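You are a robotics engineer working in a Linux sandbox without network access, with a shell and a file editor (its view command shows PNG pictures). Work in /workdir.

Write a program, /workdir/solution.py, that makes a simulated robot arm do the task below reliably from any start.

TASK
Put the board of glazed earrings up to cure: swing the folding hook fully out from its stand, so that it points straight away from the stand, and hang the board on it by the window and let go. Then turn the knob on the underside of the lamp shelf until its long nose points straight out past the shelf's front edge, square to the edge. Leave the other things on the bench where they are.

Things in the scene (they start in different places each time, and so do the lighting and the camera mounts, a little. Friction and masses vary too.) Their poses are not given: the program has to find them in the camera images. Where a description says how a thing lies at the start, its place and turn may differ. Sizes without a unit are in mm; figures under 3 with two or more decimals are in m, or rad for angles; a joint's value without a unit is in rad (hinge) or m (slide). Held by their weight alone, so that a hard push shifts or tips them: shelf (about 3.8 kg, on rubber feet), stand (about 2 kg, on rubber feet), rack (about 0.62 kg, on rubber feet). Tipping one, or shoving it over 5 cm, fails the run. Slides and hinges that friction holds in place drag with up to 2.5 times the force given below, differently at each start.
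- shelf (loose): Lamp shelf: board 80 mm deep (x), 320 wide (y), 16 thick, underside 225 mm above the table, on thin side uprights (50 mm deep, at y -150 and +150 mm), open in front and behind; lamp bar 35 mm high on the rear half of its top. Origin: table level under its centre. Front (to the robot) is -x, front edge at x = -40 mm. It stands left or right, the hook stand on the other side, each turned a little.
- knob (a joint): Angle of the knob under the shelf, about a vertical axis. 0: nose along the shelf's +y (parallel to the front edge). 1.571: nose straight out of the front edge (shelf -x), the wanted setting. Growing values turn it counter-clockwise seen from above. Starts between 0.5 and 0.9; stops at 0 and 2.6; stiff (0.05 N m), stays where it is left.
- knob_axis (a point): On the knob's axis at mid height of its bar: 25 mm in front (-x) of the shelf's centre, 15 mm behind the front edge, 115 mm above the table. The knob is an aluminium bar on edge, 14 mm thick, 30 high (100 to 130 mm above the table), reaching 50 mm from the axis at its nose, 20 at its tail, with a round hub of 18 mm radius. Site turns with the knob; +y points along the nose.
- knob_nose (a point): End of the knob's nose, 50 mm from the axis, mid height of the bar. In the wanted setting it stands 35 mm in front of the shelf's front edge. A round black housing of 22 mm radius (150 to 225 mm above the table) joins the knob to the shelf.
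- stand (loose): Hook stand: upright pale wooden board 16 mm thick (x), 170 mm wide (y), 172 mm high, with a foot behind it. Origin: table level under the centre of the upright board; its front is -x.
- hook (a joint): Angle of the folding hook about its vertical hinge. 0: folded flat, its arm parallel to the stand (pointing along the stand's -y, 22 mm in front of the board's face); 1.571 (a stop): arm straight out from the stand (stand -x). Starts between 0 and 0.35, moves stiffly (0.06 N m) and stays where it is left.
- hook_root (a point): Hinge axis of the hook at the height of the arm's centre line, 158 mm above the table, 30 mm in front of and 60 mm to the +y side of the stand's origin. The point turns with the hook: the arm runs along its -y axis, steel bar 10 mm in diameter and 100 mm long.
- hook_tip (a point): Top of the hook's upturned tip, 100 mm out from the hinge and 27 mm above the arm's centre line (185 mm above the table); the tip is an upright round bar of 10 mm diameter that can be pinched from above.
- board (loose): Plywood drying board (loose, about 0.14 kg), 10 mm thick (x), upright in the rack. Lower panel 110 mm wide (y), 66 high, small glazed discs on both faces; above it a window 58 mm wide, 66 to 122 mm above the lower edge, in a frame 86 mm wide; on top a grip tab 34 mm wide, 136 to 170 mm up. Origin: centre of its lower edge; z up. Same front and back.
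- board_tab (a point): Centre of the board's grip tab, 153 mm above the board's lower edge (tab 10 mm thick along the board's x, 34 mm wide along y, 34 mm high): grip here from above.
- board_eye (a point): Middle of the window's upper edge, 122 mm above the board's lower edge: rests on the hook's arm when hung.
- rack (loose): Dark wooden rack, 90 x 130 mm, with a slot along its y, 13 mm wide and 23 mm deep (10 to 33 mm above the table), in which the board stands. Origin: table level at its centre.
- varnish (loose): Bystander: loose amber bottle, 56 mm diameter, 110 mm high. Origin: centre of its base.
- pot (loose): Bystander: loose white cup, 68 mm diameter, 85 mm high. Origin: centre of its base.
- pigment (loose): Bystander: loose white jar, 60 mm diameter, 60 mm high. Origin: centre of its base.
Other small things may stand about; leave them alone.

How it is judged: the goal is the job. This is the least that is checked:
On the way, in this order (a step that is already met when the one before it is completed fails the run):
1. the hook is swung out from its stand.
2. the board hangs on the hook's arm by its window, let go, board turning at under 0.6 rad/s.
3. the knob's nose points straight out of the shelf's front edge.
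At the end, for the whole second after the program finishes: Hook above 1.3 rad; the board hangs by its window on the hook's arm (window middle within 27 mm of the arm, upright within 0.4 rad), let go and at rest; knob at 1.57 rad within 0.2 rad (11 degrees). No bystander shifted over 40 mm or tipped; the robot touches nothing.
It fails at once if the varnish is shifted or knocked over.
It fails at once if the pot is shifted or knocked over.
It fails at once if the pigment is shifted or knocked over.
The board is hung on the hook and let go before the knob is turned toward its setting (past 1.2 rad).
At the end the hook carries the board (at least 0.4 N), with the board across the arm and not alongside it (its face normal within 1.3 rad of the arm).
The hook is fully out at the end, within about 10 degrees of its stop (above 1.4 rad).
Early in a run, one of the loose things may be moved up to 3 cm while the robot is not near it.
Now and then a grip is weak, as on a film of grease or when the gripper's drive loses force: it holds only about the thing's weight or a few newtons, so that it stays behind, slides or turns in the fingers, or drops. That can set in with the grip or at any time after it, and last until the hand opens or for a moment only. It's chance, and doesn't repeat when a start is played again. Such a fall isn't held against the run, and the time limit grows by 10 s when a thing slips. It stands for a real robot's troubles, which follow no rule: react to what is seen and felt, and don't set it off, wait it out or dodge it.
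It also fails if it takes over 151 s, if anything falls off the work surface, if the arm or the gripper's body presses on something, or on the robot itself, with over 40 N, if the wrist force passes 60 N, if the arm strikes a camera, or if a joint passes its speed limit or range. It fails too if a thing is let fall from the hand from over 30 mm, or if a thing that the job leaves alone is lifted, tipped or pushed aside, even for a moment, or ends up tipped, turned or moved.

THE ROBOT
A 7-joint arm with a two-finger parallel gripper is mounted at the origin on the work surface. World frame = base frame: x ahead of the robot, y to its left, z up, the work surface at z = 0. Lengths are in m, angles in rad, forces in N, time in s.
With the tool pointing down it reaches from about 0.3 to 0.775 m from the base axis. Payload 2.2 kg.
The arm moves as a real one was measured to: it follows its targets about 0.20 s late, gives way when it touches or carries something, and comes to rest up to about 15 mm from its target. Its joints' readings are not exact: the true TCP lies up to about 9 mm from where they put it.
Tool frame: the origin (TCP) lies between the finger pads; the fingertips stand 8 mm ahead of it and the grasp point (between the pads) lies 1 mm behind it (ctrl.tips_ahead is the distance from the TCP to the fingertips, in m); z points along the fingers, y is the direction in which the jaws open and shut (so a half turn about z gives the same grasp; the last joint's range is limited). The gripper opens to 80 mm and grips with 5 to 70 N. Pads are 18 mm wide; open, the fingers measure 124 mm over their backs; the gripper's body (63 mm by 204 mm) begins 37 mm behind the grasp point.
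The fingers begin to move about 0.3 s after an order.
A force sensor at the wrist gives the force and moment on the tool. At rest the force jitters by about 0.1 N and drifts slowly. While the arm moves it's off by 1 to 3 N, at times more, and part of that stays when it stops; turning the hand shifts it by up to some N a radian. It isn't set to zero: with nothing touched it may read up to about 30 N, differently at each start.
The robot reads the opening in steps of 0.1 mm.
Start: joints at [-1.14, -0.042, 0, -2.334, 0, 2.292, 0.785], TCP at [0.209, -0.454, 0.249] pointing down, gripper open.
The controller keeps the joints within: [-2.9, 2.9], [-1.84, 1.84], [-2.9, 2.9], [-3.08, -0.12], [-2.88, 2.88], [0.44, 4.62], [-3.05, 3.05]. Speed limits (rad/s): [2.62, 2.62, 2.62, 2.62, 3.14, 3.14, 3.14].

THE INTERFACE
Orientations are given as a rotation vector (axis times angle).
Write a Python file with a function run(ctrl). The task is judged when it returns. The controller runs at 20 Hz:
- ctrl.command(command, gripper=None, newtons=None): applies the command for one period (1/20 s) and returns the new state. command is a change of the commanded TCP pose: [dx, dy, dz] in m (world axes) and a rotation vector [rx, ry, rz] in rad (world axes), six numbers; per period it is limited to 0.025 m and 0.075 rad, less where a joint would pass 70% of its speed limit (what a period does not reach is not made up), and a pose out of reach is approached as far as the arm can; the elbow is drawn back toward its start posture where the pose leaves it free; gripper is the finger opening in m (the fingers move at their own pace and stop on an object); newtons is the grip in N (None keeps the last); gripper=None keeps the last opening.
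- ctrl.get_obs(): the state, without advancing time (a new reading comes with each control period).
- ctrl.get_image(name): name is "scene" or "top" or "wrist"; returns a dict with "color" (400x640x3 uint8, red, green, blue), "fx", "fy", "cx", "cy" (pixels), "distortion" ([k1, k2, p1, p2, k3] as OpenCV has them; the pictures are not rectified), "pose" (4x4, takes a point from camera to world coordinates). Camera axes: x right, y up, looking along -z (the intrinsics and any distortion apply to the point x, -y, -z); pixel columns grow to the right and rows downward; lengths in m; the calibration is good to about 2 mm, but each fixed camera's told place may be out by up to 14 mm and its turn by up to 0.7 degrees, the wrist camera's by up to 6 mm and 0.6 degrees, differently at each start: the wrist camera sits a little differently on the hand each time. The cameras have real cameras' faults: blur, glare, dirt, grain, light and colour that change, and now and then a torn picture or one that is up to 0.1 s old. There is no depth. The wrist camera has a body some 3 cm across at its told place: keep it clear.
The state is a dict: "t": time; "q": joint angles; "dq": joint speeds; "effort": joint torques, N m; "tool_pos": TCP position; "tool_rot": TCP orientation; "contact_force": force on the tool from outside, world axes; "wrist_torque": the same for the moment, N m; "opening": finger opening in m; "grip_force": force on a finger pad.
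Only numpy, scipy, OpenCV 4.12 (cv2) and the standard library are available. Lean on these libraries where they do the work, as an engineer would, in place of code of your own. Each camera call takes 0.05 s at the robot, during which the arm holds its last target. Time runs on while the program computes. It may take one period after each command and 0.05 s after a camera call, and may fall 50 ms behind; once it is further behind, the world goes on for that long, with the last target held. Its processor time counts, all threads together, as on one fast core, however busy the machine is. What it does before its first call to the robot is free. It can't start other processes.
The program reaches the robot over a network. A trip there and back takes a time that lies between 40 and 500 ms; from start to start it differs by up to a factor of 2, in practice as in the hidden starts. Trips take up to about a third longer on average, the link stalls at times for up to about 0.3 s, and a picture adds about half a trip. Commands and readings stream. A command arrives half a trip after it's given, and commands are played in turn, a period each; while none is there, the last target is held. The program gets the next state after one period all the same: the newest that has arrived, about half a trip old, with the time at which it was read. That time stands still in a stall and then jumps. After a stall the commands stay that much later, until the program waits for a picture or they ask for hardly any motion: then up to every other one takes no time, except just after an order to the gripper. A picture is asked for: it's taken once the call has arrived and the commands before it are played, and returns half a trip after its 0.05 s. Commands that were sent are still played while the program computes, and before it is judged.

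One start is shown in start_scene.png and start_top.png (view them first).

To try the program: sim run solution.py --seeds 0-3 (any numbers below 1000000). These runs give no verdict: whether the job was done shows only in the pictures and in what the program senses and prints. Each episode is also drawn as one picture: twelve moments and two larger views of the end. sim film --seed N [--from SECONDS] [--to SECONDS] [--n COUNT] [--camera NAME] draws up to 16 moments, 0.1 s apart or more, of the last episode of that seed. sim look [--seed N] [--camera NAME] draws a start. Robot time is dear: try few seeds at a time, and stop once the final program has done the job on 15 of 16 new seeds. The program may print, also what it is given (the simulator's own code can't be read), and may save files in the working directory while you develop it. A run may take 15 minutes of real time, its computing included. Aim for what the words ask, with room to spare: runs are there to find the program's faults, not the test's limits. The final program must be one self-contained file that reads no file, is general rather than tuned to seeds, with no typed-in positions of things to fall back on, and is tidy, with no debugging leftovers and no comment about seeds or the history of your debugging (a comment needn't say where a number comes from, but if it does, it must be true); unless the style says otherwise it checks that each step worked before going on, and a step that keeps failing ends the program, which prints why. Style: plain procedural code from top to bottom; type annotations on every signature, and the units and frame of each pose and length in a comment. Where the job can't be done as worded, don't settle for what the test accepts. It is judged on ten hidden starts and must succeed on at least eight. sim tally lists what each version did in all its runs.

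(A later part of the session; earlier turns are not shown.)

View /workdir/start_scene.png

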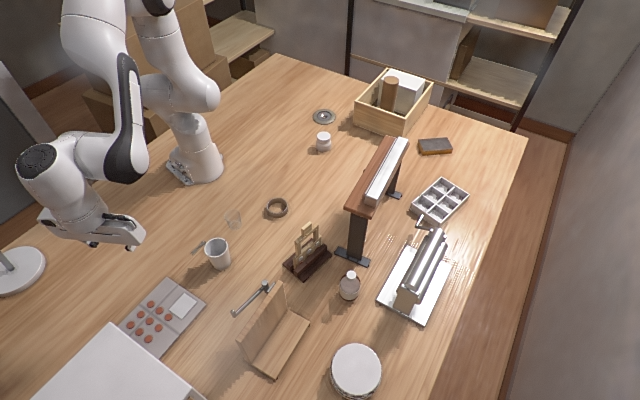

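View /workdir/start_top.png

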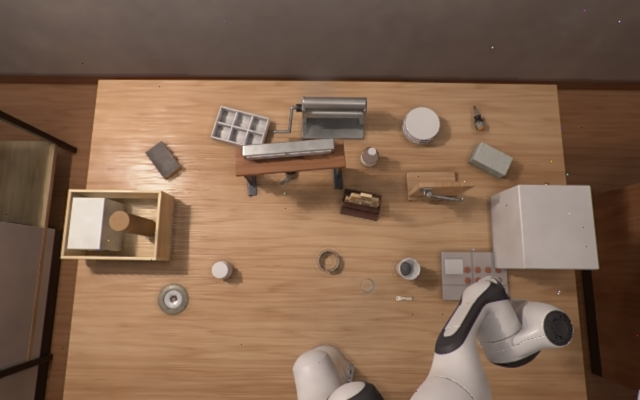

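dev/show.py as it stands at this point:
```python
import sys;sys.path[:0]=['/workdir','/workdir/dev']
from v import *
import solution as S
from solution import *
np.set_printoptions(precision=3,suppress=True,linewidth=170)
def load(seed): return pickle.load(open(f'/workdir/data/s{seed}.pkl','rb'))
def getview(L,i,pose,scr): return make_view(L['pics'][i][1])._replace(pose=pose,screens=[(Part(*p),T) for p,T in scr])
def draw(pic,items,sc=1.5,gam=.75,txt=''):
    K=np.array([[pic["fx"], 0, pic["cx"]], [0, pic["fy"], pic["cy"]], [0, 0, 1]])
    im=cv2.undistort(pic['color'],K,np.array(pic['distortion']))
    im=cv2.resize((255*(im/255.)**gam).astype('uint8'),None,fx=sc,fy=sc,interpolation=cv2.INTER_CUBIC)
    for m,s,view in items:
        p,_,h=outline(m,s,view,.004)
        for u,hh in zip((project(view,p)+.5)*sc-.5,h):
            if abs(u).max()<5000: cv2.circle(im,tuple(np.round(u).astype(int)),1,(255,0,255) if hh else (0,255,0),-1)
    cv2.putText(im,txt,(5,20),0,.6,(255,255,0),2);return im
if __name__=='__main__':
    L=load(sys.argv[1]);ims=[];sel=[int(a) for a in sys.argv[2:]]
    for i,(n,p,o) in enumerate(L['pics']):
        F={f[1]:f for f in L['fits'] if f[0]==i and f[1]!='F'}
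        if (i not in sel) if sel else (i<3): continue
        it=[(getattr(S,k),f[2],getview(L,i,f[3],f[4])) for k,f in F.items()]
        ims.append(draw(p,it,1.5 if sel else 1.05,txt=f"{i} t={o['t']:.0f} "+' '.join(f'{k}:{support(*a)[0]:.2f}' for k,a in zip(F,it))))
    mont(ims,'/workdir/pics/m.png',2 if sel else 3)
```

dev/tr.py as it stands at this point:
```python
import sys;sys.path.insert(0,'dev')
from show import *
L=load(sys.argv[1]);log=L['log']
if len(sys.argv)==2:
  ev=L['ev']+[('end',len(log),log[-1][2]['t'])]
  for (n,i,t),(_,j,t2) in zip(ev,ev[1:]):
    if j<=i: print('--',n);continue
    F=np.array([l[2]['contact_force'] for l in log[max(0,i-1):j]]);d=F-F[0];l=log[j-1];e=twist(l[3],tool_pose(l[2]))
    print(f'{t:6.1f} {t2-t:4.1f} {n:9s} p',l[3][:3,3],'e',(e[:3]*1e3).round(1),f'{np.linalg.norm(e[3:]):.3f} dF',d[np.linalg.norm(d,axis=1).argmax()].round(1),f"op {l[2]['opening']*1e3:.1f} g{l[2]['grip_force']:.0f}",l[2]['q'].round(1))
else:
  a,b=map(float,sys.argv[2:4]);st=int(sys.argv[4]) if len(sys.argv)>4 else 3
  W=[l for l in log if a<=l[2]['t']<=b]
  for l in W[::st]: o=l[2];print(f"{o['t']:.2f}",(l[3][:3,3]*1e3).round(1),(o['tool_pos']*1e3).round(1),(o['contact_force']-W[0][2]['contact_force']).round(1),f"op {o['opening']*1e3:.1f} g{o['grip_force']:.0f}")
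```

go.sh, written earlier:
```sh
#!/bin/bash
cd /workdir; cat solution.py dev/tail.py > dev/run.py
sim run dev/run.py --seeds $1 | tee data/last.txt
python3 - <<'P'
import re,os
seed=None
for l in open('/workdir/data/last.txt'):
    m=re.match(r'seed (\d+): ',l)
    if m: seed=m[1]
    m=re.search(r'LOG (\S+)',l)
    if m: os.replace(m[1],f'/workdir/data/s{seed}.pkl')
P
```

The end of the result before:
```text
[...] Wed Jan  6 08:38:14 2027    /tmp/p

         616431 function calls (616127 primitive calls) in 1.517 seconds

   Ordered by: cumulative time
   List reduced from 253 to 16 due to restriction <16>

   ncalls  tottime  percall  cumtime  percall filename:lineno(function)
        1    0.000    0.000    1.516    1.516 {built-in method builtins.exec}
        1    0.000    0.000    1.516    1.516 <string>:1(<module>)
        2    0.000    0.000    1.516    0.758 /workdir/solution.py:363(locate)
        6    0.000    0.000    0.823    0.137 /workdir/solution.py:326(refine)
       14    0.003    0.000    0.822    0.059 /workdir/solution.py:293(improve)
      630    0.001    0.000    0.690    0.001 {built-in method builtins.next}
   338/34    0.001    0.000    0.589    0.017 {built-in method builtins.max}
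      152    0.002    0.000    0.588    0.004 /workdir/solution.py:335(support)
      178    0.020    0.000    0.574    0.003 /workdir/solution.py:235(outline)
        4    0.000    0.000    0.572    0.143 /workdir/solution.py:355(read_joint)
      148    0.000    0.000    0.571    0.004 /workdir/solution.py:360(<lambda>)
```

```bash
cd /workdir; dev/go.sh 1,5,15,6
```

```text
seed 1: ran (105.0 s, 9.43 s of it while the program computed)
  peaks (forces smoothed over 0.04 s; joint_speed as a share of its limit): {'wrist_N': 5.58, 'joint_speed': 0.49}
  printed:
      [7.2] STAND [ 0.543 -0.204  0.003  0.     0.    -0.045  0.086] [0.62  0.746]
    [7.2] pull_hook
      [10.5] STAND [ 0.542 -0.202  0.005  0.     0.    -0.047  0.064] [0.569 0.676]
    [18.2] sweep_hook
      [31.9] STAND [ 0.541 -0.203  0.001  0.     0.    -0.055  1.567] [0.599 0.702]
      [35.7] SHELF [0.521 0.326 0.002 0.    0.    0.655 0.695] [0.68  0.588]
    [35.7] hang_board
    [35.7] pick_board
      [39.2] RACKED_BOARD [ 0.457  0.077  0.013  0.     0.    -0.258  0.006] [0.627 0.   ]
    in rack [-0.    -0.001  0.002 -0.007 -0.007 -0.001  0.   ] 0.6341540347166167
    [48.5] thread_board
      [52.4] STAND [ 0.545 -0.207  0.002  0.     0.    -0.054  1.567] [0.6  0.68]
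    in hand [ 0.003  0.001  0.002 -0.003 -0.019 -0.002  0.   ] 0.651363890848042 [ 0.002 -0.003  0.003 -0.065 -0.014  0.015  0.   ] 0.6236094700471135
      [65.9] STAND [ 0.541 -0.203  0.001  0.     0.    -0.053  1.569] [0.605 0.64 ]
    hung [-0.001  0.004  0.001  0.063  0.006  0.012  0.   ] 0.5213004311362466
    [65.9] reach_under_shelf
    [74.4] turn_knob
      [75.0] SHELF [0.522 0.328 0.007 0.    0.    0.666 0.655] [0.661 0.612]
      [91.1] SHELF [0.521 0.328 0.007 0.    0.    0.667 1.813] [0.634 0.594]
      [102.8] SHELF [0.52  0.328 0.006 0.    0.    0.673 1.635] [0.661 0.6  ]
    Done: hook at 1.57 rad, board hung, knob at 1.63 rad.
    LOG /workdir/data/r_24835419265.pkl
seed 5: ran (125.32 s, 11.82 s of it while the program computed)
  peaks (forces smoothed over 0.04 s; joint_speed as a share of its limit): {'wrist_N': 8.77, 'joint_speed': 0.61}
  printed:
      [7.5] STAND [ 0.535 -0.322  0.     0.     0.    -0.06   0.052] [0.623 0.705]
    [7.5] pull_hook
      [10.9] STAND [ 0.511 -0.308  0.005  0.     0.    -0.04   0.06 ] [0.545 0.695]
      [14.8] STAND [ 0.51  -0.308  0.005  0.     0.    -0.053  0.044] [0.482 0.727]
    [23.3] sweep_hook
      [37.7] STAND [ 0.509 -0.31   0.001  0.     0.    -0.06   1.568] [0.639 0.685]
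      [42.5] SHELF [0.6   0.258 0.001 0.    0.    0.152 0.86 ] [0.68 0.58]
    [42.5] hang_board
    [42.5] pick_board
      [46.1] RACKED_BOARD [0.478 0.044 0.013 0.    0.    0.364 0.004] [0.622 0.   ]
    in rack [ 0.    -0.001  0.001 -0.005 -0.003  0.007  0.   ] 0.5924437911422165
    [56.0] thread_board
      [60.6] STAND [ 0.511 -0.314  0.002  0.     0.    -0.057  1.571] [0.611 0.686]
    in hand [ 0.003  0.001 -0.003  0.011 -0.012 -0.012  0.   ] 0.5596065521240234 [ 0.002 -0.     0.004 -0.024 -0.02  -0.027  0.   ] 0.581867596575322
      [79.1] STAND [ 0.507 -0.31  -0.001  0.     0.    -0.057  1.557] [0.625 0.657]
    hung [0.007 0.    0.003 0.017 0.01  0.001 0.   ] 0.575197758159571
    [79.1] reach_under_shelf
    [87.3] turn_knob
    turn_knob: the shelf isn't seen where it was expected
    [89.3] turn_knob
      [90.7] SHELF [ 0.615  0.255 -0.008  0.     0.     0.13   0.776] [0.442 0.515]
      [105.7] SHELF [ 0.615  0.256 -0.012  0.     0.     0.128  1.959] [0.471 0.438]
    turn_knob: the shelf isn't seen where it was expected
    Stopped: turn_knob failed 2 times.
    LOG /workdir/data/r_24863927470.pkl
seed 15: ran (87.49 s, 8.7 s of it while the program computed)
  peaks (forces smoothed over 0.04 s; joint_speed as a share of its limit): {'wrist_N': 6.26, 'joint_speed': 0.69}
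  printed:
      [8.9] STAND [ 0.548  0.284  0.002  0.     0.    -0.076  0.182] [0.611 0.701]
    [8.9] pull_hook
      [13.6] STAND [ 0.553  0.283  0.005  0.     0.    -0.068  0.187] [0.646 0.698]
    [19.8] sweep_hook
      [32.0] STAND [ 0.547  0.286  0.001  0.     0.    -0.068  1.571] [0.621 0.712]
      [36.4] SHELF [ 0.635 -0.124  0.     0.     0.     0.187  0.624] [0.69  0.603]
    [36.4] hang_board
    [36.4] pick_board
      [39.7] RACKED_BOARD [ 0.476 -0.103  0.014  0.     0.     0.007  0.031] [0.596 0.   ]
    in rack [ 0.001 -0.002  0.001 -0.018 -0.006 -0.002  0.   ] 0.563715899432147
    [53.1] thread_board
    hang_board: the stand isn't seen where it was expected
    [65.5] hang_board
    [65.5] thread_board
    hang_board: the stand isn't seen where it was expected
    [75.5] hang_board
    [75.5] thread_board
    hang_board: the stand isn't seen where it was expected
    Stopped: hang_board failed 3 times.
    LOG /workdir/data/r_24817608515.pkl
seed 6: stopped at 151.01 s: out of time (151.01 s, 9.98 s of it while the program computed)
  peaks (forces smoothed over 0.04 s; joint_speed as a share of its limit): {'wrist_N': 7.66, 'joint_speed': 0.71}
  printed:
      [10.3] STAND [ 0.621  0.32   0.001  0.     0.    -0.071  0.293] [0.566 0.666]
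    [10.3] pull_hook
      [15.7] STAND [ 0.624  0.318  0.004  0.     0.    -0.09   0.274] [0.565 0.697]
    [23.0] sweep_hook
      [37.7] STAND [ 0.623  0.32   0.     0.     0.    -0.075  1.567] [0.583 0.703]
      [43.3] SHELF [ 0.525 -0.228 -0.001  0.     0.     0.168  0.614] [0.583 0.579]
    [43.3] hang_board
    [43.3] pick_board
      [48.3] RACKED_BOARD [ 0.541  0.064  0.015  0.     0.    -0.466 -0.007] [0.579 0.   ]
    in rack [ 0.001  0.001  0.     0.012 -0.002  0.003  0.   ] 0.5891656448592001
    [62.0] thread_board
      [66.4] STAND [ 0.627  0.312  0.002  0.     0.    -0.089  1.568] [0.571 0.74 ]
    in hand [ 0.001 -0.001 -0.002  0.029  0.005 -0.013  0.   ] 0.537724214441636 [ 0.002  0.01  -0.02  -0.018 -0.013  0.019  0.   ] 0.5023486990677682
      [82.4] STAND [ 0.622  0.32   0.     0.     0.    -0.076  1.57 ] [0.557 0.656]
    hung [0.007 0.015 0.002 0.172 0.003 0.019 0.   ] 0.4939341673979888
    [82.4] reach_under_shelf
    [93.5] turn_knob
      [94.5] SHELF [ 0.528 -0.219  0.005  0.     0.     0.197  0.566] [0.6   0.489]
      [110.5] SHELF [ 0.529 -0.219  0.006  0.     0.     0.192  1.69 ] [0.595 0.525]
      [125.7] SHELF [ 0.528 -0.219  0.006  0.     0.     0.196  1.395] [0.606 0.572]
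      [140.0] SHELF [ 0.528 -0.219  0.006  0.     0.     0.193  1.677] [0.589 0.545]
    LOG /workdir/data/r_24894783399.pkl
seed 1 drawn, picture: /workdir/pics/film_38_1.png
seed 5 drawn, picture: /workdir/pics/film_38_5.png
seed 6 drawn, picture: /workdir/pics/film_38_6.png
seed 15 drawn, picture: /workdir/pics/film_38_15.png
4 run
```

```bash
cd /workdir; python3 - <<'E'
import sys;sys.path.insert(0,'dev')
from show import *
ims=[]
for sd,sel in((5,(-7,-4,-3)),(15,(-6,)),(6,(-4,-3,-2,-6)),(1,(-2,))):
    L=load(sd)
    for i in sel:
        i%=len(L['pics']);F={f[1]:f for f in L['fits'] if f[0]==i}
        it=[(getattr(S,k),f[2],getview(L,i,f[3],f[4])) for k,f in F.items()]
        ims.append(draw(L['pics'][i][1],it,1.05,txt=f"s{sd} {i} "+' '.join(f'{support(*a)[0]:.2f}' for a in it)))
mont(ims,'pics/m.png',3)
E
python3 dev/tr.py 6; python3 dev/tr.py 15 | tail -22
```

View /workdir/pics/m.png

```text
   2.4  5.7 move      p [0.417 0.359 0.3  ] e [ -44.7 -137.5    4. ] 0.172 dF [-2.3 -1.8  2.9] op 80.5 g0 [-0.3 -0.7  0.9 -2.7  0.4  2.5  1.4]
   8.1  2.2 settle    p [0.417 0.359 0.3  ] e [-1.1 -5.9 -4. ] 0.025 dF [ 2.   1.3 -2.4] op 80.5 g0 [-0.6 -0.4  1.3 -2.4 -0.1  2.6  1.7]
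  10.3  0.7 pull_hook p [0.417 0.359 0.3  ] e [-1.4 -4.7 -4.5] 0.017 dF [-0.4  0.4  0.5] op 80.5 g0 [-0.5 -0.3  1.3 -2.4 -0.2  2.6  1.8]
  11.0  1.1 move      p [0.56  0.288 0.221] e [-119.3   43.2   61.2] 0.529 dF [-2.1 -0.2 -1.9] op 49.8 g0 [-0.6 -0.1  1.3 -2.3 -0.5  2.5  2. ]
  12.1  3.7 settle    p [0.56  0.288 0.221] e [ 1.1 -1.5  0.8] 0.006 dF [ 5.  -0.9  5.5] op 34.0 g0 [ 0.1  0.4  0.4 -1.9 -0.2  2.2  1.7]
  15.7  1.3 move      p [0.563 0.287 0.18 ] e [-2.7 -0.5 40.7] 0.017 dF [-0.  -0.5 -0.5] op 34.0 g0 [ 0.2  0.4  0.3 -1.9 -0.1  2.2  1.7]
  17.1  2.5 settle    p [0.563 0.287 0.18 ] e [0.1 0.  0.6] 0.001 dF [ 1.4  0.6 -0.4] op 34.0 g0 [ 0.4  0.4  0.1 -1.9 -0.1  2.3  1.7]
  19.5  1.4 set_jaws  p [0.563 0.287 0.18 ] e [ 0.3 -0.3 -4.6] 0.012 dF [-5.5 -6.3  7.1] op 9.4 g14 [ 0.4  0.4  0.1 -1.9 -0.   2.3  1.7]
  20.9  2.1 move      p [0.528 0.31  0.18 ] e [ 6.6 -6.8 -4.8] 0.022 dF [ 0.4 -4.8  1.9] op 9.6 g14 [ 0.5  0.4  0.1 -2.  -0.   2.3  1.7]
-- sweep_hook
  23.0  1.2 set_jaws  p [0.528 0.31  0.18 ] e [ 3.1 -1.6 -6. ] 0.025 dF [ 1.   4.3 -4.4] op 33.3 g0 [ 0.5  0.4  0.  -2.  -0.   2.3  1.7]
  24.3  1.4 move      p [0.545 0.315 0.204] e [-12.3  -1.2 -13.4] 0.601 dF [-1.3 -1.6 -0.7] op 34.0 g1 [ 0.5  0.4  0.1 -2.  -0.   2.3  1.3]
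  25.7  2.1 settle    p [0.545 0.315 0.204] e [ 0.3  0.9 -0.4] 0.013 dF [ 1.  -0.3  1.7] op 34.0 g0 [ 0.4  0.4  0.1 -1.9 -0.   2.3  0.7]
  27.8  0.9 move      p [0.545 0.315 0.167] e [ 0.4 -0.4 34. ] 0.007 dF [ 0.3 -0.2  0.4] op 34.0 g0 [ 0.5  0.4  0.1 -1.9 -0.   2.3  0.7]
  28.7  2.4 move      p [0.517 0.402 0.167] e [ -1.  -35.2   0.9] 0.052 dF [ 3.4 -0.4 -1. ] op 34.0 g1 [ 0.6  0.4 -0.  -1.9 -0.   2.3  1.5]
  31.1  2.0 settle    p [0.517 0.402 0.167] e [-0.7 -2.4 -0.6] 0.011 dF [-2.  -2.2  0.7] op 34.0 g2 [ 0.7  0.5 -0.  -1.8  0.   2.3  1.5]
  33.1  0.5 move      p [0.514 0.388 0.167] e [ 1.8 11.4 -0.6] 0.011 dF [-0.2  0.3 -0.4] op 34.0 g2 [ 0.7  0.5 -0.  -1.8  0.   2.3  1.5]
  33.6  1.2 move      p [0.514 0.388 0.245] e [  6.2   8.7 -59.8] 0.010 dF [ 2.2  5.7 -1.6] op 34.0 g0 [ 0.7  0.5 -0.  -1.8  0.   2.3  1.5]
  34.8  1.0 move      p [0.457 0.363 0.3  ] e [ 63.1  34.2 -53.6] 0.462 dF [0.3 1.  2.3] op 53.1 g0 [ 0.7  0.4 -0.  -1.8 -0.   2.2  1.6]
  35.8  1.9 settle    p [0.457 0.363 0.3  ] e [ 5.6 11.9 -3.3] 0.032 dF [-2.8  0.4  1.8] op 80.1 g0 [ 0.8  0.  -0.1 -2.2 -0.6  2.5  2.1]
  37.7  3.3 move      p [ 0.313 -0.265  0.31 ] e [ 36.6 134.1  -3.4] 0.107 dF [-0.2  3.3  1.2] op 80.1 g0 [ 0.3 -1.  -0.9 -2.9 -0.7  2.5  0.7]
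  41.0  2.3 settle    p [ 0.313 -0.265  0.31 ] e [ 3.4 11.9  3.3] 0.031 dF [-2.5 -2.3 -2.9] op 80.1 g0 [ 0.1 -0.9 -1.  -2.8 -0.4  2.5  0.1]
-- hang_board
  43.3  0.9 pick_board p [ 0.313 -0.265  0.31 ] e [ 3.2 11.1  1. ] 0.036 dF [0.4 0.1 0.2] op 80.1 g0 [ 0.  -0.8 -0.9 -2.8 -0.2  2.5 -0. ]
  44.3  1.9 move      p [0.395 0.106 0.3  ] e [ -28.  -115.3    8.2] 0.210 dF [-0.2 -3.4 -0.5] op 80.1 g0 [-0.1 -0.8  0.1 -3.   0.   2.7  0.9]
  46.1  2.7 settle    p [0.395 0.106 0.3  ] e [ 0.1  7.4 -3. ] 0.020 dF [ 0.9 -4.3 -1.9] op 80.1 g0 [-0.1 -0.6  0.5 -2.8 -0.1  2.7  1.6]
  48.8  1.6 move      p [0.541 0.064 0.32 ] e [-69.5  19.9  -4.8] 0.664 dF [-2.   0.6 -1.2] op 40.0 g0 [ 0.2 -0.3 -0.  -2.5 -0.1  2.4  0.5]
  50.4  1.1 move      p [0.541 0.064 0.208] e [ 1.3  8.2 87.6] 0.040 dF [ 0.1 -2.5  1. ] op 40.0 g0 [ 0.2  0.  -0.1 -2.1 -0.   2.1 -0.2]
  51.5  3.1 settle    p [0.541 0.064 0.208] e [-0.3  1.9  1. ] 0.007 dF [ 1.  -1.9  1. ] op 40.0 g0 [ 0.2  0.1 -0.  -2.2  0.   2.4 -0.2]
  54.6  1.0 move      p [0.541 0.064 0.163] e [-3.9  0.9 38.5] 0.009 dF [-0.1 -0.3  0.5] op 40.0 g0 [ 0.1  0.1 -0.  -2.2  0.   2.4 -0.2]
  55.6  3.4 settle    p [0.541 0.064 0.163] e [ 0.1  0.5 -4.1] 0.005 dF [0.9 0.9 1. ] op 40.0 g0 [ 0.1  0.2 -0.  -2.2  0.   2.5 -0.2]
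  59.0  1.4 set_jaws  p [0.541 0.064 0.163] e [ 2.5  0.1 -2.1] 0.007 dF [ 2.2 -0.  -1.3] op 9.7 g50 [ 0.1  0.2 -0.  -2.2  0.   2.5 -0.2]
  60.3  1.7 move      p [0.541 0.064 0.198] e [ 5.9  1.5 -7. ] 0.017 dF [-2.1  1.   0.4] op 9.7 g50 [ 0.1  0.2 -0.  -2.2  0.   2.4 -0.2]
-- thread_board
  62.0  2.5 move      p [0.435 0.395 0.347] e [  32.  -106.3   -3.1] 0.112 dF [ 0.4 -3.   2.3] op 9.7 g50 [ 0.4 -0.   0.2 -2.1  0.   2.1 -0.1]
  64.5  1.9 settle    p [0.435 0.395 0.347] e [ 1.5 -1.7 -4.4] 0.034 dF [-2.   0.8  0.6] op 9.7 g50 [ 0.5  0.1  0.2 -1.9  0.   2.   0. ]
  66.4  2.6 move      p [0.476 0.392 0.226] e [ 1.7  2.8 58.3] 0.034 dF [0.5 0.6 2.1] op 9.7 g50 [ 0.6  0.3  0.1 -1.8 -0.   2.1  0. ]
  69.0  2.9 settle    p [0.476 0.392 0.226] e [ 0.3 -0.2 -6.7] 0.031 dF [1.6 1.2 2.3] op 9.7 g50 [ 0.7  0.3  0.  -1.9 -0.1  2.2  0. ]
  72.0  2.8 move      p [0.554 0.385 0.194] e [-11.4   0.2  28. ] 0.057 dF [-1.2  0.2  0.7] op 9.7 g50 [ 0.7  0.4 -0.  -1.7 -0.1  2.2 -0.1]
  74.7  1.7 settle    p [0.554 0.385 0.194] e [1.1 1.2 0.3] 0.045 dF [0.2 0.5 1.4] op 9.7 g50 [ 0.6  0.5 -0.  -1.7 -0.1  2.2 -0.1]
  76.4  1.1 set_jaws  p [0.554 0.385 0.194] e [ 5.1 -1.2  1.6] 0.030 dF [ 0.6 -0.9  1.8] op 27.1 g0 [ 0.6  0.5 -0.  -1.7 -0.   2.2 -0.1]
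  77.5  1.0 move      p [0.554 0.385 0.245] e [  7.8   0.8 -44.7] 0.034 dF [-0.2 -0.9 -0.2] op 27.7 g0 [ 0.6  0.5 -0.  -1.7 -0.   2.2 -0.1]
  78.5  2.0 move      p [0.461 0.357 0.3  ] e [ 43.7  17.1 -18.5] 0.509 dF [ 0.5 -1.3  2.6] op 80.1 g0 [ 0.8  0.2 -0.2 -2.1 -0.3  2.5  1.3]
  80.6  1.8 settle    p [0.461 0.357 0.3  ] e [12.1  8.5 -2.6] 0.024 dF [ 1.2 -1.5  1.3] op 80.1 g0 [ 0.9  0.  -0.2 -2.2 -0.6  2.5  2. ]
  82.4  0.8 reach_under_shelf p [0.461 0.357 0.3  ] e [12.2  8.4 -2.8] 0.023 dF [ 0.3  0.2 -0.1] op 80.1 g0 [ 0.9  0.  -0.1 -2.2 -0.6  2.5  2. ]
  83.2  3.5 move      p [ 0.35  -0.166  0.31 ] e [8.3 7.7 8.3] 0.638 dF [-1.1 -4.2  0.3] op 80.1 g0 [ 0.3 -0.6 -0.7 -2.6 -0.4  2.1 -1.3]
  86.6  1.9 move      p [ 0.377 -0.178  0.2  ] e [-2.7  6.6 52.2] 0.303 dF [ 1.2 -2.5  1.9] op 80.1 g0 [-0.5 -0.4 -0.1 -3.  -0.8  3.2 -1.8]
  88.6  1.1 move      p [ 0.397 -0.212  0.209] e [-13.5  36.9   7.6] 0.069 dF [-0.6  2.   0.5] op 80.1 g0 [-1.2 -0.2  0.7 -3.  -0.3  3.7 -2.1]
  89.6  3.9 settle    p [ 0.397 -0.212  0.209] e [3.6 5.2 2.3] 0.030 dF [ 1.6 -1.9  0.8] op 80.1 g0 [-0.8 -0.   0.1 -2.9 -0.6  3.6 -2.1]
-- turn_knob
  94.5  1.9 move      p [ 0.433 -0.202  0.123] e [-24.9   0.7  56.6] 0.026 dF [-0.7 -1.2  0.4] op 80.1 g0 [-0.7  0.1  0.1 -2.9 -0.4  3.7 -2.2]
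  96.4  2.0 settle    p [ 0.433 -0.202  0.123] e [0.7 1.4 0.6] 0.005 dF [0.8 1.6 0.5] op 80.1 g0 [-0.6  0.4  0.1 -2.8 -0.2  3.9 -2.4]
  98.5  1.0 move      p [ 0.467 -0.212  0.123] e [-27.    8.9   2.6] 0.011 dF [ 0.5 -0.4 -0.3] op 80.1 g0 [-0.6  0.4  0.1 -2.8 -0.2  3.9 -2.4]
  99.5  0.9 settle    p [ 0.467 -0.212  0.123] e [-0.8 -1.1  1.7] 0.023 dF [-1.1  0.7 -0.8] op 80.1 g0 [-0.6  0.4  0.1 -2.7 -0.2  3.9 -2.4]
 100.4  2.5 move      p [ 0.443 -0.26   0.123] e [ 8.5 20.2 -1.2] 0.025 dF [-1.5  3.8  2.3] op 80.1 g1 [-0.7  0.4  0.1 -2.7 -0.3  3.9 -2.4]
 102.9  3.1 settle    p [ 0.443 -0.26   0.123] e [ 1.1 -1.4 -5.9] 0.022 dF [ 3.1  0.2 -1.6] op 80.1 g1 [-0.9  0.4  0.2 -2.6 -0.4  3.8 -2.4]
 106.0  0.9 move      p [ 0.42  -0.234  0.123] e [ 27.3 -26.5  -3.2] 0.027 dF [ 1.9  0.1 -1.1] op 80.1 g0 [-0.9  0.4  0.2 -2.6 -0.4  3.8 -2.4]
 106.9  3.7 move      p [ 0.397 -0.212  0.209] e [ 8.6 -7.5 -1.1] 0.036 dF [ 1.5 -0.8  1.2] op 80.1 g0 [-1.  -0.   0.2 -2.9 -0.6  3.6 -2.1]
 110.5  1.9 move      p [ 0.437 -0.207  0.124] e [-23.3  -3.8  56.1] 0.038 dF [-0.  -1.7  0.3] op 80.1 g0 [-0.8  0.1  0.2 -2.9 -0.4  3.7 -2.3]
 112.4  2.2 settle    p [ 0.437 -0.207  0.124] e [ 2.2 -1.1 -0.1] 0.003 dF [-1.4  1.7  1.1] op 80.1 g0 [-0.7  0.4  0.2 -2.8 -0.2  3.9 -2.4]
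 114.7  1.0 move      p [ 0.47  -0.218  0.124] e [-26.5   8.5   2. ] 0.011 dF [-0.7 -0.4 -0.6] op 80.1 g0 [-0.7  0.4  0.2 -2.8 -0.2  3.9 -2.4]
 115.7  1.9 settle    p [ 0.47  -0.218  0.124] e [ 0.  -0.8 -1. ] 0.013 dF [ 0.  -1.3 -0.5] op 80.1 g0 [-0.7  0.4  0.1 -2.7 -0.2  3.8 -2.4]
 117.6  0.9 move      p [ 0.471 -0.202  0.124] e [  0.  -14.3  -1.2] 0.014 dF [-0.2 -0.2  0.6] op 80.1 g0 [-0.6  0.4  0.1 -2.7 -0.2  3.8 -2.4]
 118.5  3.4 settle    p [ 0.471 -0.202  0.124] e [ 0.1  2.5 -1.5] 0.007 dF [-1.4 -1.4  2.3] op 80.1 g0 [-0.6  0.4  0.1 -2.7 -0.1  3.8 -2.4]
 121.9  0.9 move      p [ 0.437 -0.211  0.124] e [32.1  6.1 -1.6] 0.012 dF [0.6 0.1 0.4] op 80.1 g0 [-0.6  0.4  0.1 -2.7 -0.1  3.8 -2.4]
 122.8  3.0 move      p [ 0.397 -0.212  0.209] e [1.5 3.8 2.2] 0.019 dF [0.2 0.6 1.7] op 80.1 g0 [-0.7 -0.   0.1 -2.9 -0.5  3.7 -2.2]
 125.7  1.9 move      p [ 0.414 -0.233  0.124] e [-19.5  24.   63. ] 0.036 dF [-1.2  1.   0.6] op 80.1 g0 [-0.7  0.1  0.1 -2.9 -0.4  3.7 -2.2]
 127.6  2.1 settle    p [ 0.414 -0.233  0.124] e [-0.4 -0.4  0.5] 0.001 dF [ 0.9 -2.2 -0.5] op 80.1 g0 [-0.8  0.4  0.1 -2.8 -0.3  3.9 -2.4]
 129.8  1.0 move      p [ 0.447 -0.244  0.124] e [-26.8   8.3   2.8] 0.012 dF [ 0.3  0.8 -0.1] op 80.1 g0 [-0.8  0.4  0.1 -2.8 -0.3  3.9 -2.4]
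 130.8  0.9 settle    p [ 0.447 -0.244  0.124] e [-1.3 -0.7  1.7] 0.023 dF [ 0.4 -1.3  1. ] op 80.1 g0 [-0.8  0.4  0.2 -2.7 -0.3  3.9 -2.4]
 131.7  1.0 move      p [ 0.444 -0.26   0.124] e [ 2.1 14.   1.5] 0.023 dF [ 0.2 -0.8 -0.5] op 80.1 g0 [-0.8  0.4  0.2 -2.7 -0.3  3.9 -2.4]
 132.6  3.1 settle    p [ 0.444 -0.26   0.124] e [ 0.7 -1.4 -1.4] 0.003 dF [-0.8  3.3  1.6] op 80.1 g0 [-0.9  0.4  0.2 -2.7 -0.3  3.8 -2.4]
 135.8  0.9 move      p [ 0.421 -0.234  0.124] e [ 24.5 -26.7  -1.2] 0.006 dF [ 0.5 -1.2 -0.1] op 80.1 g0 [-0.9  0.4  0.2 -2.7 -0.3  3.8 -2.4]
 136.7  3.3 move      p [ 0.397 -0.212  0.209] e [ 6.8 -6.  -4.3] 0.016 dF [ 1.3  0.3 -1.7] op 80.1 g0 [-0.9  0.   0.2 -2.9 -0.5  3.7 -2.2]
 140.0  2.0 move      p [ 0.436 -0.207  0.124] e [-25.3  -1.9  53.3] 0.018 dF [-1.7  1.3  0.3] op 80.1 g0 [-0.9  0.1  0.2 -2.9 -0.4  3.7 -2.3]
 141.9  0.9 settle    p [ 0.436 -0.207  0.124] e [-1.5 -0.2 -0.5] 0.031 dF [-0.4 -1.9 -0.4] op 80.1 g0 [-0.8  0.4  0.2 -2.8 -0.2  3.8 -2.4]
 142.8  1.0 move      p [ 0.469 -0.217  0.124] e [-27.8   8.2   2.3] 0.024 dF [-0.3 -0.  -0.8] op 80.1 g0 [-0.7  0.4  0.2 -2.8 -0.2  3.8 -2.4]
 143.8  0.9 settle    p [ 0.469 -0.217  0.124] e [-1.  -0.1  2.1] 0.024 dF [-0.9 -0.5  1. ] op 80.1 g0 [-0.7  0.4  0.2 -2.7 -0.2  3.8 -2.4]
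 144.7  0.9 move      p [ 0.47  -0.203  0.124] e [ -1.4 -13.2   1.5] 0.024 dF [-0.2 -0.6 -0.5] op 80.1 g0 [-0.7  0.4  0.2 -2.7 -0.2  3.8 -2.4]
 145.6  3.0 settle    p [ 0.47  -0.203  0.124] e [ 0.5  0.9 -1.4] 0.006 dF [-3.8 -1.9  3.5] op 80.1 g1 [-0.6  0.4  0.1 -2.7 -0.1  3.8 -2.4]
 148.6  0.9 move      p [ 0.436 -0.211  0.124] e [32.5  8.8 -1.6] 0.008 dF [1.7 1.3 1.1] op 80.1 g0 [-0.6  0.4  0.1 -2.7 -0.1  3.8 -2.4]
 149.5  1.2 move      p [ 0.397 -0.212  0.209] e [ 33.8   4.9 -64.7] 0.034 dF [-1.1  0.  -1.9] op 80.1 g0 [-0.7  0.3  0.1 -2.8 -0.2  3.9 -2.4]
-- hang_board
  36.4  0.9 pick_board p [ 0.421 -0.158  0.31 ] e [ 1.  13.2 -0.7] 0.033 dF [-0.2 -0.3  0.1] op 80.1 g0 [ 0.4 -0.6 -0.8 -2.8 -0.2  2.8  0.3]
  37.4  1.0 move      p [ 0.326 -0.09   0.3  ] e [ 76.6 -38.   13.1] 0.153 dF [ 1.  -2.5  2.9] op 80.1 g0 [ 0.2 -0.7 -0.6 -2.8 -0.2  2.7  0.4]
  38.3  1.9 settle    p [ 0.326 -0.09   0.3  ] e [ 7.7 11.  -0.4] 0.028 dF [ 1.5  4.8 -1.4] op 80.1 g0 [-0.  -0.9 -0.3 -3.1 -0.2  2.6  0.6]
  40.3  2.8 move      p [ 0.476 -0.103  0.32 ] e [-22.4  11.5  -4.5] 0.494 dF [ 0.2  1.9 -1.7] op 59.9 g0 [-1.1 -0.5  0.9 -2.4  0.3  2.2  3. ]
  43.0  1.1 move      p [ 0.476 -0.103  0.207] e [-3.8 15.5 55.8] 0.106 dF [-0.4 -3.4  1.2] op 59.9 g0 [-1.7 -0.8  1.4 -2.3  0.8  2.   3. ]
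  44.1  2.9 settle    p [ 0.476 -0.103  0.207] e [ 0.2  1.  -1.3] 0.014 dF [-2.3  0.5 -2. ] op 59.9 g0 [-1.8 -0.9  1.5 -2.3  1.   2.   3. ]
  47.0  1.0 move      p [ 0.476 -0.103  0.162] e [-0.4  4.2 26.9] 0.015 dF [-0.8  0.7  0.4] op 59.9 g0 [-1.8 -0.9  1.6 -2.3  1.   2.   3. ]
  48.0  2.4 settle    p [ 0.476 -0.103  0.162] e [ 0.8 -0.8 -0.1] 0.002 dF [ 1.6 -1.1 -1.1] op 59.9 g0 [-1.9 -0.9  1.7 -2.4  1.1  2.1  3. ]
  50.4  1.2 set_jaws  p [ 0.476 -0.103  0.162] e [ 0.9 -0.8 -0.2] 0.001 dF [0.  0.5 0.5] op 33.6 g50 [-1.9 -0.9  1.7 -2.4  1.1  2.1  3. ]
  51.6  1.5 move      p [ 0.475 -0.102  0.197] e [ 5.6 -2.1 -8.2] 0.038 dF [-0.3  0.1 -2.6] op 33.8 g22 [-1.8 -0.9  1.6 -2.4  1.1  2.1  3. ]
-- thread_board
  53.1  3.0 move      p [0.358 0.358 0.35 ] e [  -6.3 -206.    57.5] 0.154 dF [ 1.9 -2.5  0.8] op 33.8 g22 [-1.6 -1.8  0.7 -2.2  1.2  0.7  3.1]
  56.1  9.3 settle    p [0.358 0.358 0.35 ] e [ -39.4 -156.5  107. ] 0.142 dF [-0.7  1.1  1.7] op 33.8 g22 [-1.8 -1.8  0.5 -2.   1.1  0.5  3.1]
-- hang_board
-- thread_board
  65.5  1.0 move      p [0.358 0.358 0.35 ] e [ -39.4 -156.5  107. ] 0.142 dF [-0.3 -0.4  0. ] op 33.8 g22 [-1.8 -1.8  0.5 -2.   1.1  0.5  3.1]
  66.5  9.0 settle    p [0.358 0.358 0.35 ] e [ -39.6 -156.3  107. ] 0.143 dF [-0.3 -0.2 -0. ] op 33.8 g22 [-1.8 -1.8  0.5 -2.   1.1  0.5  3.1]
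-- hang_board
-- thread_board
  75.5  1.0 move      p [0.358 0.358 0.35 ] e [ -39.6 -156.3  107. ] 0.143 dF [-0.   0.2 -0.2] op 33.8 g22 [-1.8 -1.8  0.5 -2.   1.1  0.5  3.1]
  76.5  7.3 settle    p [0.358 0.358 0.35 ] e [ -39.6 -156.2  106.9] 0.143 dF [ 0.3  0.1 -0.2] op 33.8 g22 [-1.8 -1.8  0.5 -2.   1.1  0.5  3.1]
```

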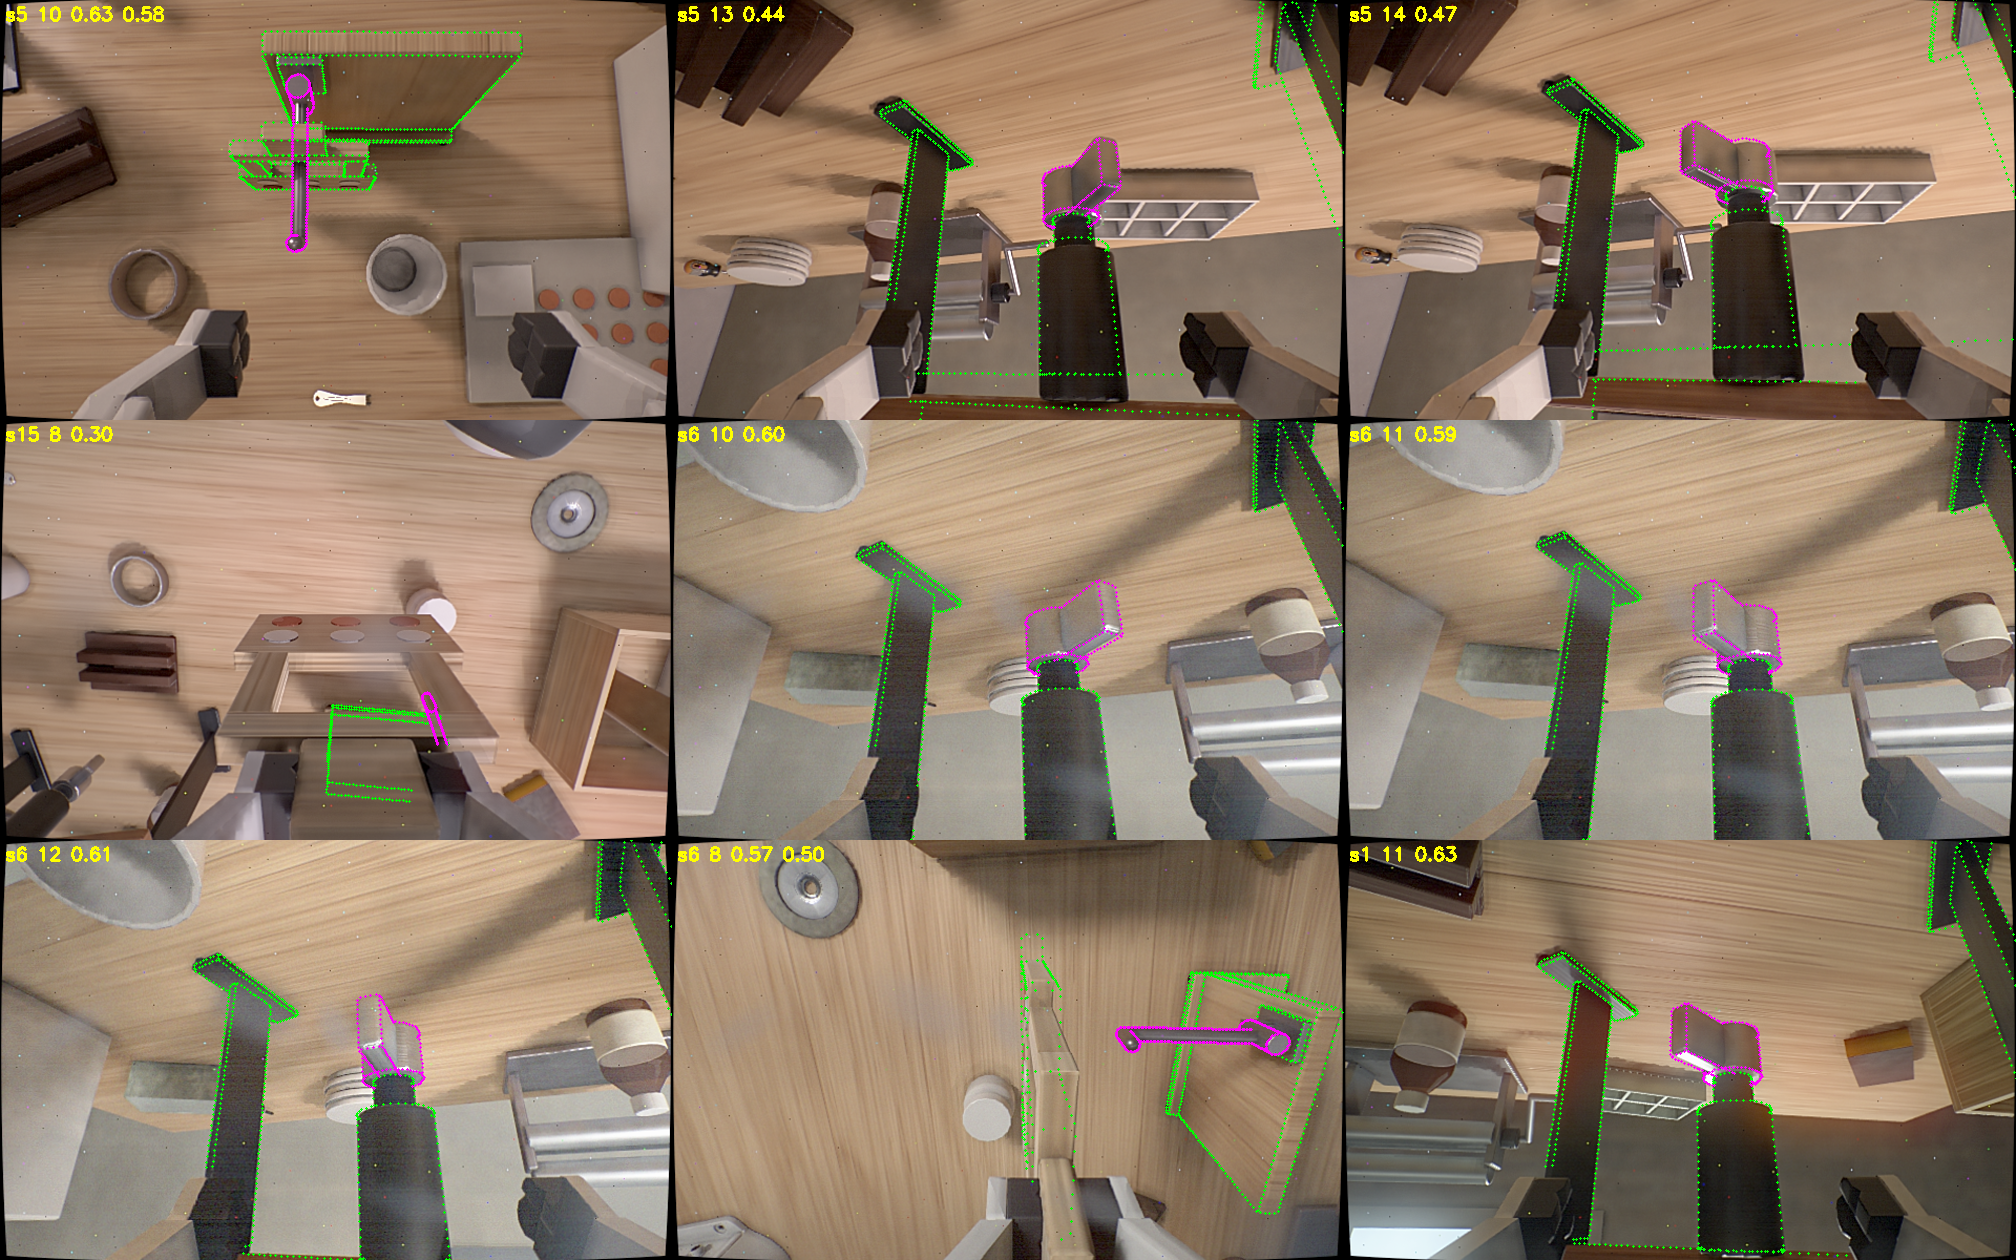

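```bash
cd /workdir; cat > dev/kn.py <<'E'
import sys;sys.path.insert(0,'dev')
from show import *
for sd in sys.argv[1:]:
    L=load(sd);print('seed',sd,'pic times',np.diff([0]+[p[2]['t'] for p in L['pics'][:3]]))
    F={f[0]:f for f in L['fits'] if f[1]=='SHELF'};K=sorted(F)[1:]
    for a,b in zip(K,K[1:]):
        sh=F[a][2];t0,t1=L['pics'][a][2]['t'],L['pics'][b][2]['t']
        Fc=np.linalg.inv(body_pose(sh)@frame((-.025,0,0),-.5));side=1 if sh[6]<1.571 else -1
        print(' from',sh[6].round(2),'to',F[b][2][6].round(2))
        rows=[]
        for l in L['log']:
            o=l[2]
            if t0<o['t']<t1:
                T=Fc@tool_pose(o);p=apply(T,(0,side*.04*np.sign(T[1,1]),0))*1e3
                if p[0]>-65 and p[2]<140: rows.append((o['t'],*p,*(Fc[:3,:3]@o['contact_force'])))
        rows=np.array(rows);rows[:,4:]-=rows[0,4:];print(' goal',((Fc@finger_on_nose(sh,1.571,side))[:3,3]*1e3+[0,side*40,0]).round(1));print(rows[::6].round(1))
E
python3 dev/kn.py 1 6 | head -150
```

```text
seed 1 pic times [0.367 0.717 0.617]
 from 0.66 to 1.81
 goal [-46.6 -12.6 118. ]
[[ 80.9 -64.   32.2 119.7   0.    0.    0. ]
 [ 81.2 -52.2  34.1 119.5  -0.5  -0.5   0.8]
 [ 81.5 -48.3  34.3 118.1  -0.1   0.    0.2]
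 [ 81.8 -47.3  33.5 117.7   0.2   0.1   0.7]
 [ 82.1 -46.2  33.9 116.9  -0.3   0.1  -0.3]
 [ 82.4 -41.9  36.4 117.4  -0.   -0.4   0.4]
 [ 82.7 -41.4  35.9 116.9  -0.2   0.2   0.4]
 [ 83.  -40.8  35.4 116.8   0.1  -0.1   0.2]
 [ 83.3 -39.3  34.2 117.    0.4   0.2  -0. ]
 [ 83.6 -37.4  29.3 115.7   0.1   0.2   0.8]
 [ 83.9 -37.9  26.9 114.5  -0.1   2.3   1.9]
 [ 84.2 -40.1  21.7 113.7  -0.4   3.2   2.4]
 [ 84.5 -43.   13.5 113.6  -1.3   3.2   1.7]
 [ 84.8 -44.4   6.9 113.8  -0.2   4.    1.2]
 [ 85.1 -45.    1.5 113.9  -0.4   4.4   0.8]
 [ 85.4 -44.9  -1.4 114.    0.4   4.    0.4]
 [ 85.7 -44.9  -1.4 113.9   0.1   3.9   0.5]
 [ 86.  -45.3  -6.1 114.4   1.2   4.9  -0.3]
 [ 86.3 -47.6 -13.9 115.3   0.1   3.1   0.2]
 [ 86.6 -48.3 -14.6 115.5  -0.1   2.9  -0.1]
 [ 86.9 -48.3 -14.6 115.5  -0.1   2.7   0.2]
 [ 87.2 -48.4 -14.6 115.7  -0.2   1.9  -0.3]
 [ 87.5 -48.5 -14.7 115.7  -0.3   1.8  -0.1]
 [ 87.8 -48.5 -14.6 116.1  -0.5   1.2  -0.3]
 [ 88.1 -48.6 -14.7 116.1  -0.4   1.3  -0.3]
 [ 88.4 -48.7 -14.4 116.2  -0.3   0.3   0. ]
 [ 88.7 -51.4  -8.8 118.1   0.8   0.5   0.1]
 [ 89.  -64.2   0.3 117.3  -0.3  -0.2  -0.3]]
 from 1.81 to 1.63
 goal [-38.5 -30.1 118. ]
[[ 95.3 -65.  -50.3 117.8   0.    0.    0. ]
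 [ 95.6 -64.3 -50.1 118.   -0.5  -0.5  -0.2]
 [ 95.9 -55.6 -49.6 120.4   0.1  -0.6  -0.6]
 [ 96.2 -42.8 -48.  120.6  -0.5  -0.4  -0.9]
 [ 96.5 -33.2 -48.6 119.8   0.   -0.3  -0.1]
 [ 96.8 -32.6 -48.5 118.6  -0.4  -0.1  -0.2]
 [ 97.1 -32.  -48.9 118.7  -0.2   0.1  -0.1]
 [ 97.4 -31.5 -48.9 118.4   0.1  -0.2  -0.1]
 [ 97.7 -30.7 -42.7 117.8  -0.6  -0.3  -0.1]
 [ 98.  -32.8 -36.1 117.    0.4  -2.1   0.2]
 [ 98.3 -33.3 -35.4 116.9  -0.2  -3.5   0.6]
 [ 98.6 -33.5 -35.4 116.9   0.5  -3.1   0.4]
 [ 98.9 -33.6 -35.3 116.9   0.3  -3.    0.2]
 [ 99.2 -37.6 -31.  116.5  -2.3  -4.5   2.2]
 [ 99.5 -38.3 -30.6 116.6  -0.4  -3.2   0.9]
 [ 99.8 -38.6 -30.2 116.7  -0.4  -3.1   0.3]
 [100.1 -39.1 -31.  116.3  -0.1   0.3   0.3]
 [100.4 -45.1 -41.6 111.6  -0.4  -0.4  -0.3]
 [100.7 -62.  -40.6 108.9  -0.2  -0.5  -0.8]]
seed 6 pic times [0.533 1.    0.875]
 from 0.57 to 1.69
 goal [-46.6 -12.6 118. ]
[[ 99.6 -63.   39.5 120.6   0.    0.    0. ]
 [ 99.9 -49.7  38.7 120.2  -0.2   0.1  -0.2]
 [100.2 -39.8  38.  119.5  -0.    0.   -0.4]
 [100.5 -39.4  38.  118.6   0.3   0.5  -0.4]
 [100.6 -39.4  38.  118.6   0.3   0.5  -0.3]
 [101.1 -39.4  38.  118.6   0.4   0.4  -0.6]
 [101.4 -39.4  38.  118.6   0.    0.1  -0.3]
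 [101.7 -38.5  37.3 118.5   0.4   0.6  -0.6]
 [102.  -38.5  29.6 117.8   0.2   0.6  -0.8]
 [102.3 -39.5  25.6 117.4  -1.6   3.2   0.8]
 [102.6 -41.6  19.2 116.6  -2.2   2.3  -0.5]
 [102.9 -44.4   8.2 116.   -1.2   1.2   0.4]
 [103.2 -46.2   0.1 116.2   1.7   2.3  -1.2]
 [103.5 -47.2  -7.8 116.3   1.5   2.1  -0.2]
 [103.8 -48.2 -14.7 116.5   0.7   2.1  -0.5]
 [104.1 -48.3 -15.2 116.5   0.6   1.7  -0.5]
 [104.4 -48.4 -15.3 116.5   0.7   1.5  -0.5]
 [104.7 -48.5 -15.3 116.5   0.5   1.2  -0.5]
 [105.  -48.1 -15.2 114.6  -0.7   0.8   0.5]
 [105.3 -47.7 -15.6 114.3  -1.2   1.1   0.4]
 [105.6 -47.6 -14.8 113.   -0.2   0.5  -0.7]
 [105.9 -46.  -14.7 112.   -1.7   0.7   0.4]
 [106.2 -45.9 -14.5 112.   -1.3   0.3  -0.1]
 [106.5 -43.8 -12.8 114.4  -0.2   0.3  -0.5]
 [106.8 -43.7 -12.8 114.7  -0.1   0.4  -0.9]
 [107.1 -43.  -10.  115.2  -0.4  -0.4  -0.8]
 [107.4 -45.    2.5 114.    1.1   0.6  -1.4]
 [107.7 -62.4   6.2 113.    0.1  -0.4   0.1]]
 from 1.69 to 1.4
 goal [-38.5 -30.1 118. ]
[[115.6 -64.  -45.5 119.6   0.    0.    0. ]
 [115.9 -51.7 -45.2 122.   -0.1   0.1  -0.4]
 [116.2 -39.  -45.2 121.9   0.5   0.1   0.2]
 [116.5 -35.9 -45.5 121.    0.3   0.1  -0.1]
 [116.8 -36.  -45.7 120.8   0.3   0.4   0.1]
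 [117.1 -36.  -45.7 120.7   0.4   0.1  -0.1]
 [117.4 -34.4 -46.3 117.7   0.1   0.3   0.1]
 [117.7 -34.  -46.2 117.6   0.2   0.5   0.1]
 [118.  -34.1 -46.3 117.6  -0.1   0.3   0.2]
 [118.3 -34.  -46.1 117.5   0.3  -0.    0.3]
 [118.6 -33.2 -41.  117.3   1.    0.3   0.5]
 [118.9 -32.7 -36.5 116.8  -0.   -1.1   1.1]
 [119.2 -32.7 -36.3 116.6  -0.4  -1.6   2.2]
 [119.5 -32.8 -36.3 116.5  -0.   -1.5   2.1]
 [119.8 -33.4 -35.2 115.9  -0.4  -2.1   1.7]
 [120.1 -35.  -32.1 114.4  -1.   -1.6   1.6]
 [120.4 -35.2 -31.8 114.3  -0.3  -1.9   1.7]
 [120.7 -39.2 -26.  114.4   0.4  -0.5   0.8]
 [121.  -39.5 -25.4 114.4   0.3  -0.7   0.8]
 [121.3 -39.5 -25.3 114.4   0.2  -0.9   0.8]
 [121.6 -39.4 -26.8 115.1   0.2   1.    0.3]
 [121.9 -39.3 -28.5 116.4   0.2   0.4   0.2]
 [122.2 -39.4 -28.6 116.4   0.2   0.4   0.2]
 [122.5 -39.5 -28.8 116.4   0.4   0.5   0.2]
 [122.8 -40.6 -35.9 116.7   0.5   0.2   0.4]
 [123.1 -51.2 -47.2 116.1   1.8   0.3   0.3]]
 from 1.4 to 1.68
 goal [-46.6 -12.6 118. ]
[[131.  -63.5   2.9 121.    0.    0.    0. ]
 [131.4 -51.2   2.2 120.5   0.   -0.3  -0. ]
 [131.6 -49.4   2.3 119.3  -0.7  -0.4  -0.5]
 [132.  -49.3   2.7 119.3  -0.7  -0.3  -0.3]
 [132.2 -49.2   3.  119.3  -0.5  -0.2  -0.3]
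 [132.6 -49.    1.8 119.1  -0.9  -0.3  -0.8]
 [132.9 -48.2  -6.3 118.5  -0.5   0.8   0.6]
 [133.2 -47.5  -9.3 118.4  -1.8   1.2   0.5]
 [133.5 -46.9 -11.4 118.4  -1.9   1.    0.7]
 [133.8 -46.9 -11.4 118.4  -1.9   1.    0.6]
 [134.1 -47.  -11.4 118.3  -2.    0.9   1.2]
 [134.4 -45.9 -14.8 116.4  -1.    1.2   0.2]
 [134.6 -45.8 -14.7 116.3  -1.6   0.6   0.3]
 [135.  -45.8 -14.7 116.4  -1.7   0.5   0.4]
 [135.3 -45.8 -14.5 116.4  -1.5   0.4   0.1]
 [135.6 -45.8 -14.6 116.5  -1.6   0.2   0.1]
 [135.9 -45.8 -14.5 116.6  -1.7  -0.2  -0. ]
 [136.2 -45.7 -14.4 116.7  -1.5  -0.2  -0.1]
 [136.5 -45.7 -14.4 116.7  -1.4  -0.3  -0.2]
 [136.8 -45.  -11.1 117.2  -1.2  -0.6  -0.5]
 [137.1 -48.3   1.7 114.1  -0.3   0.7  -0.4]]
```

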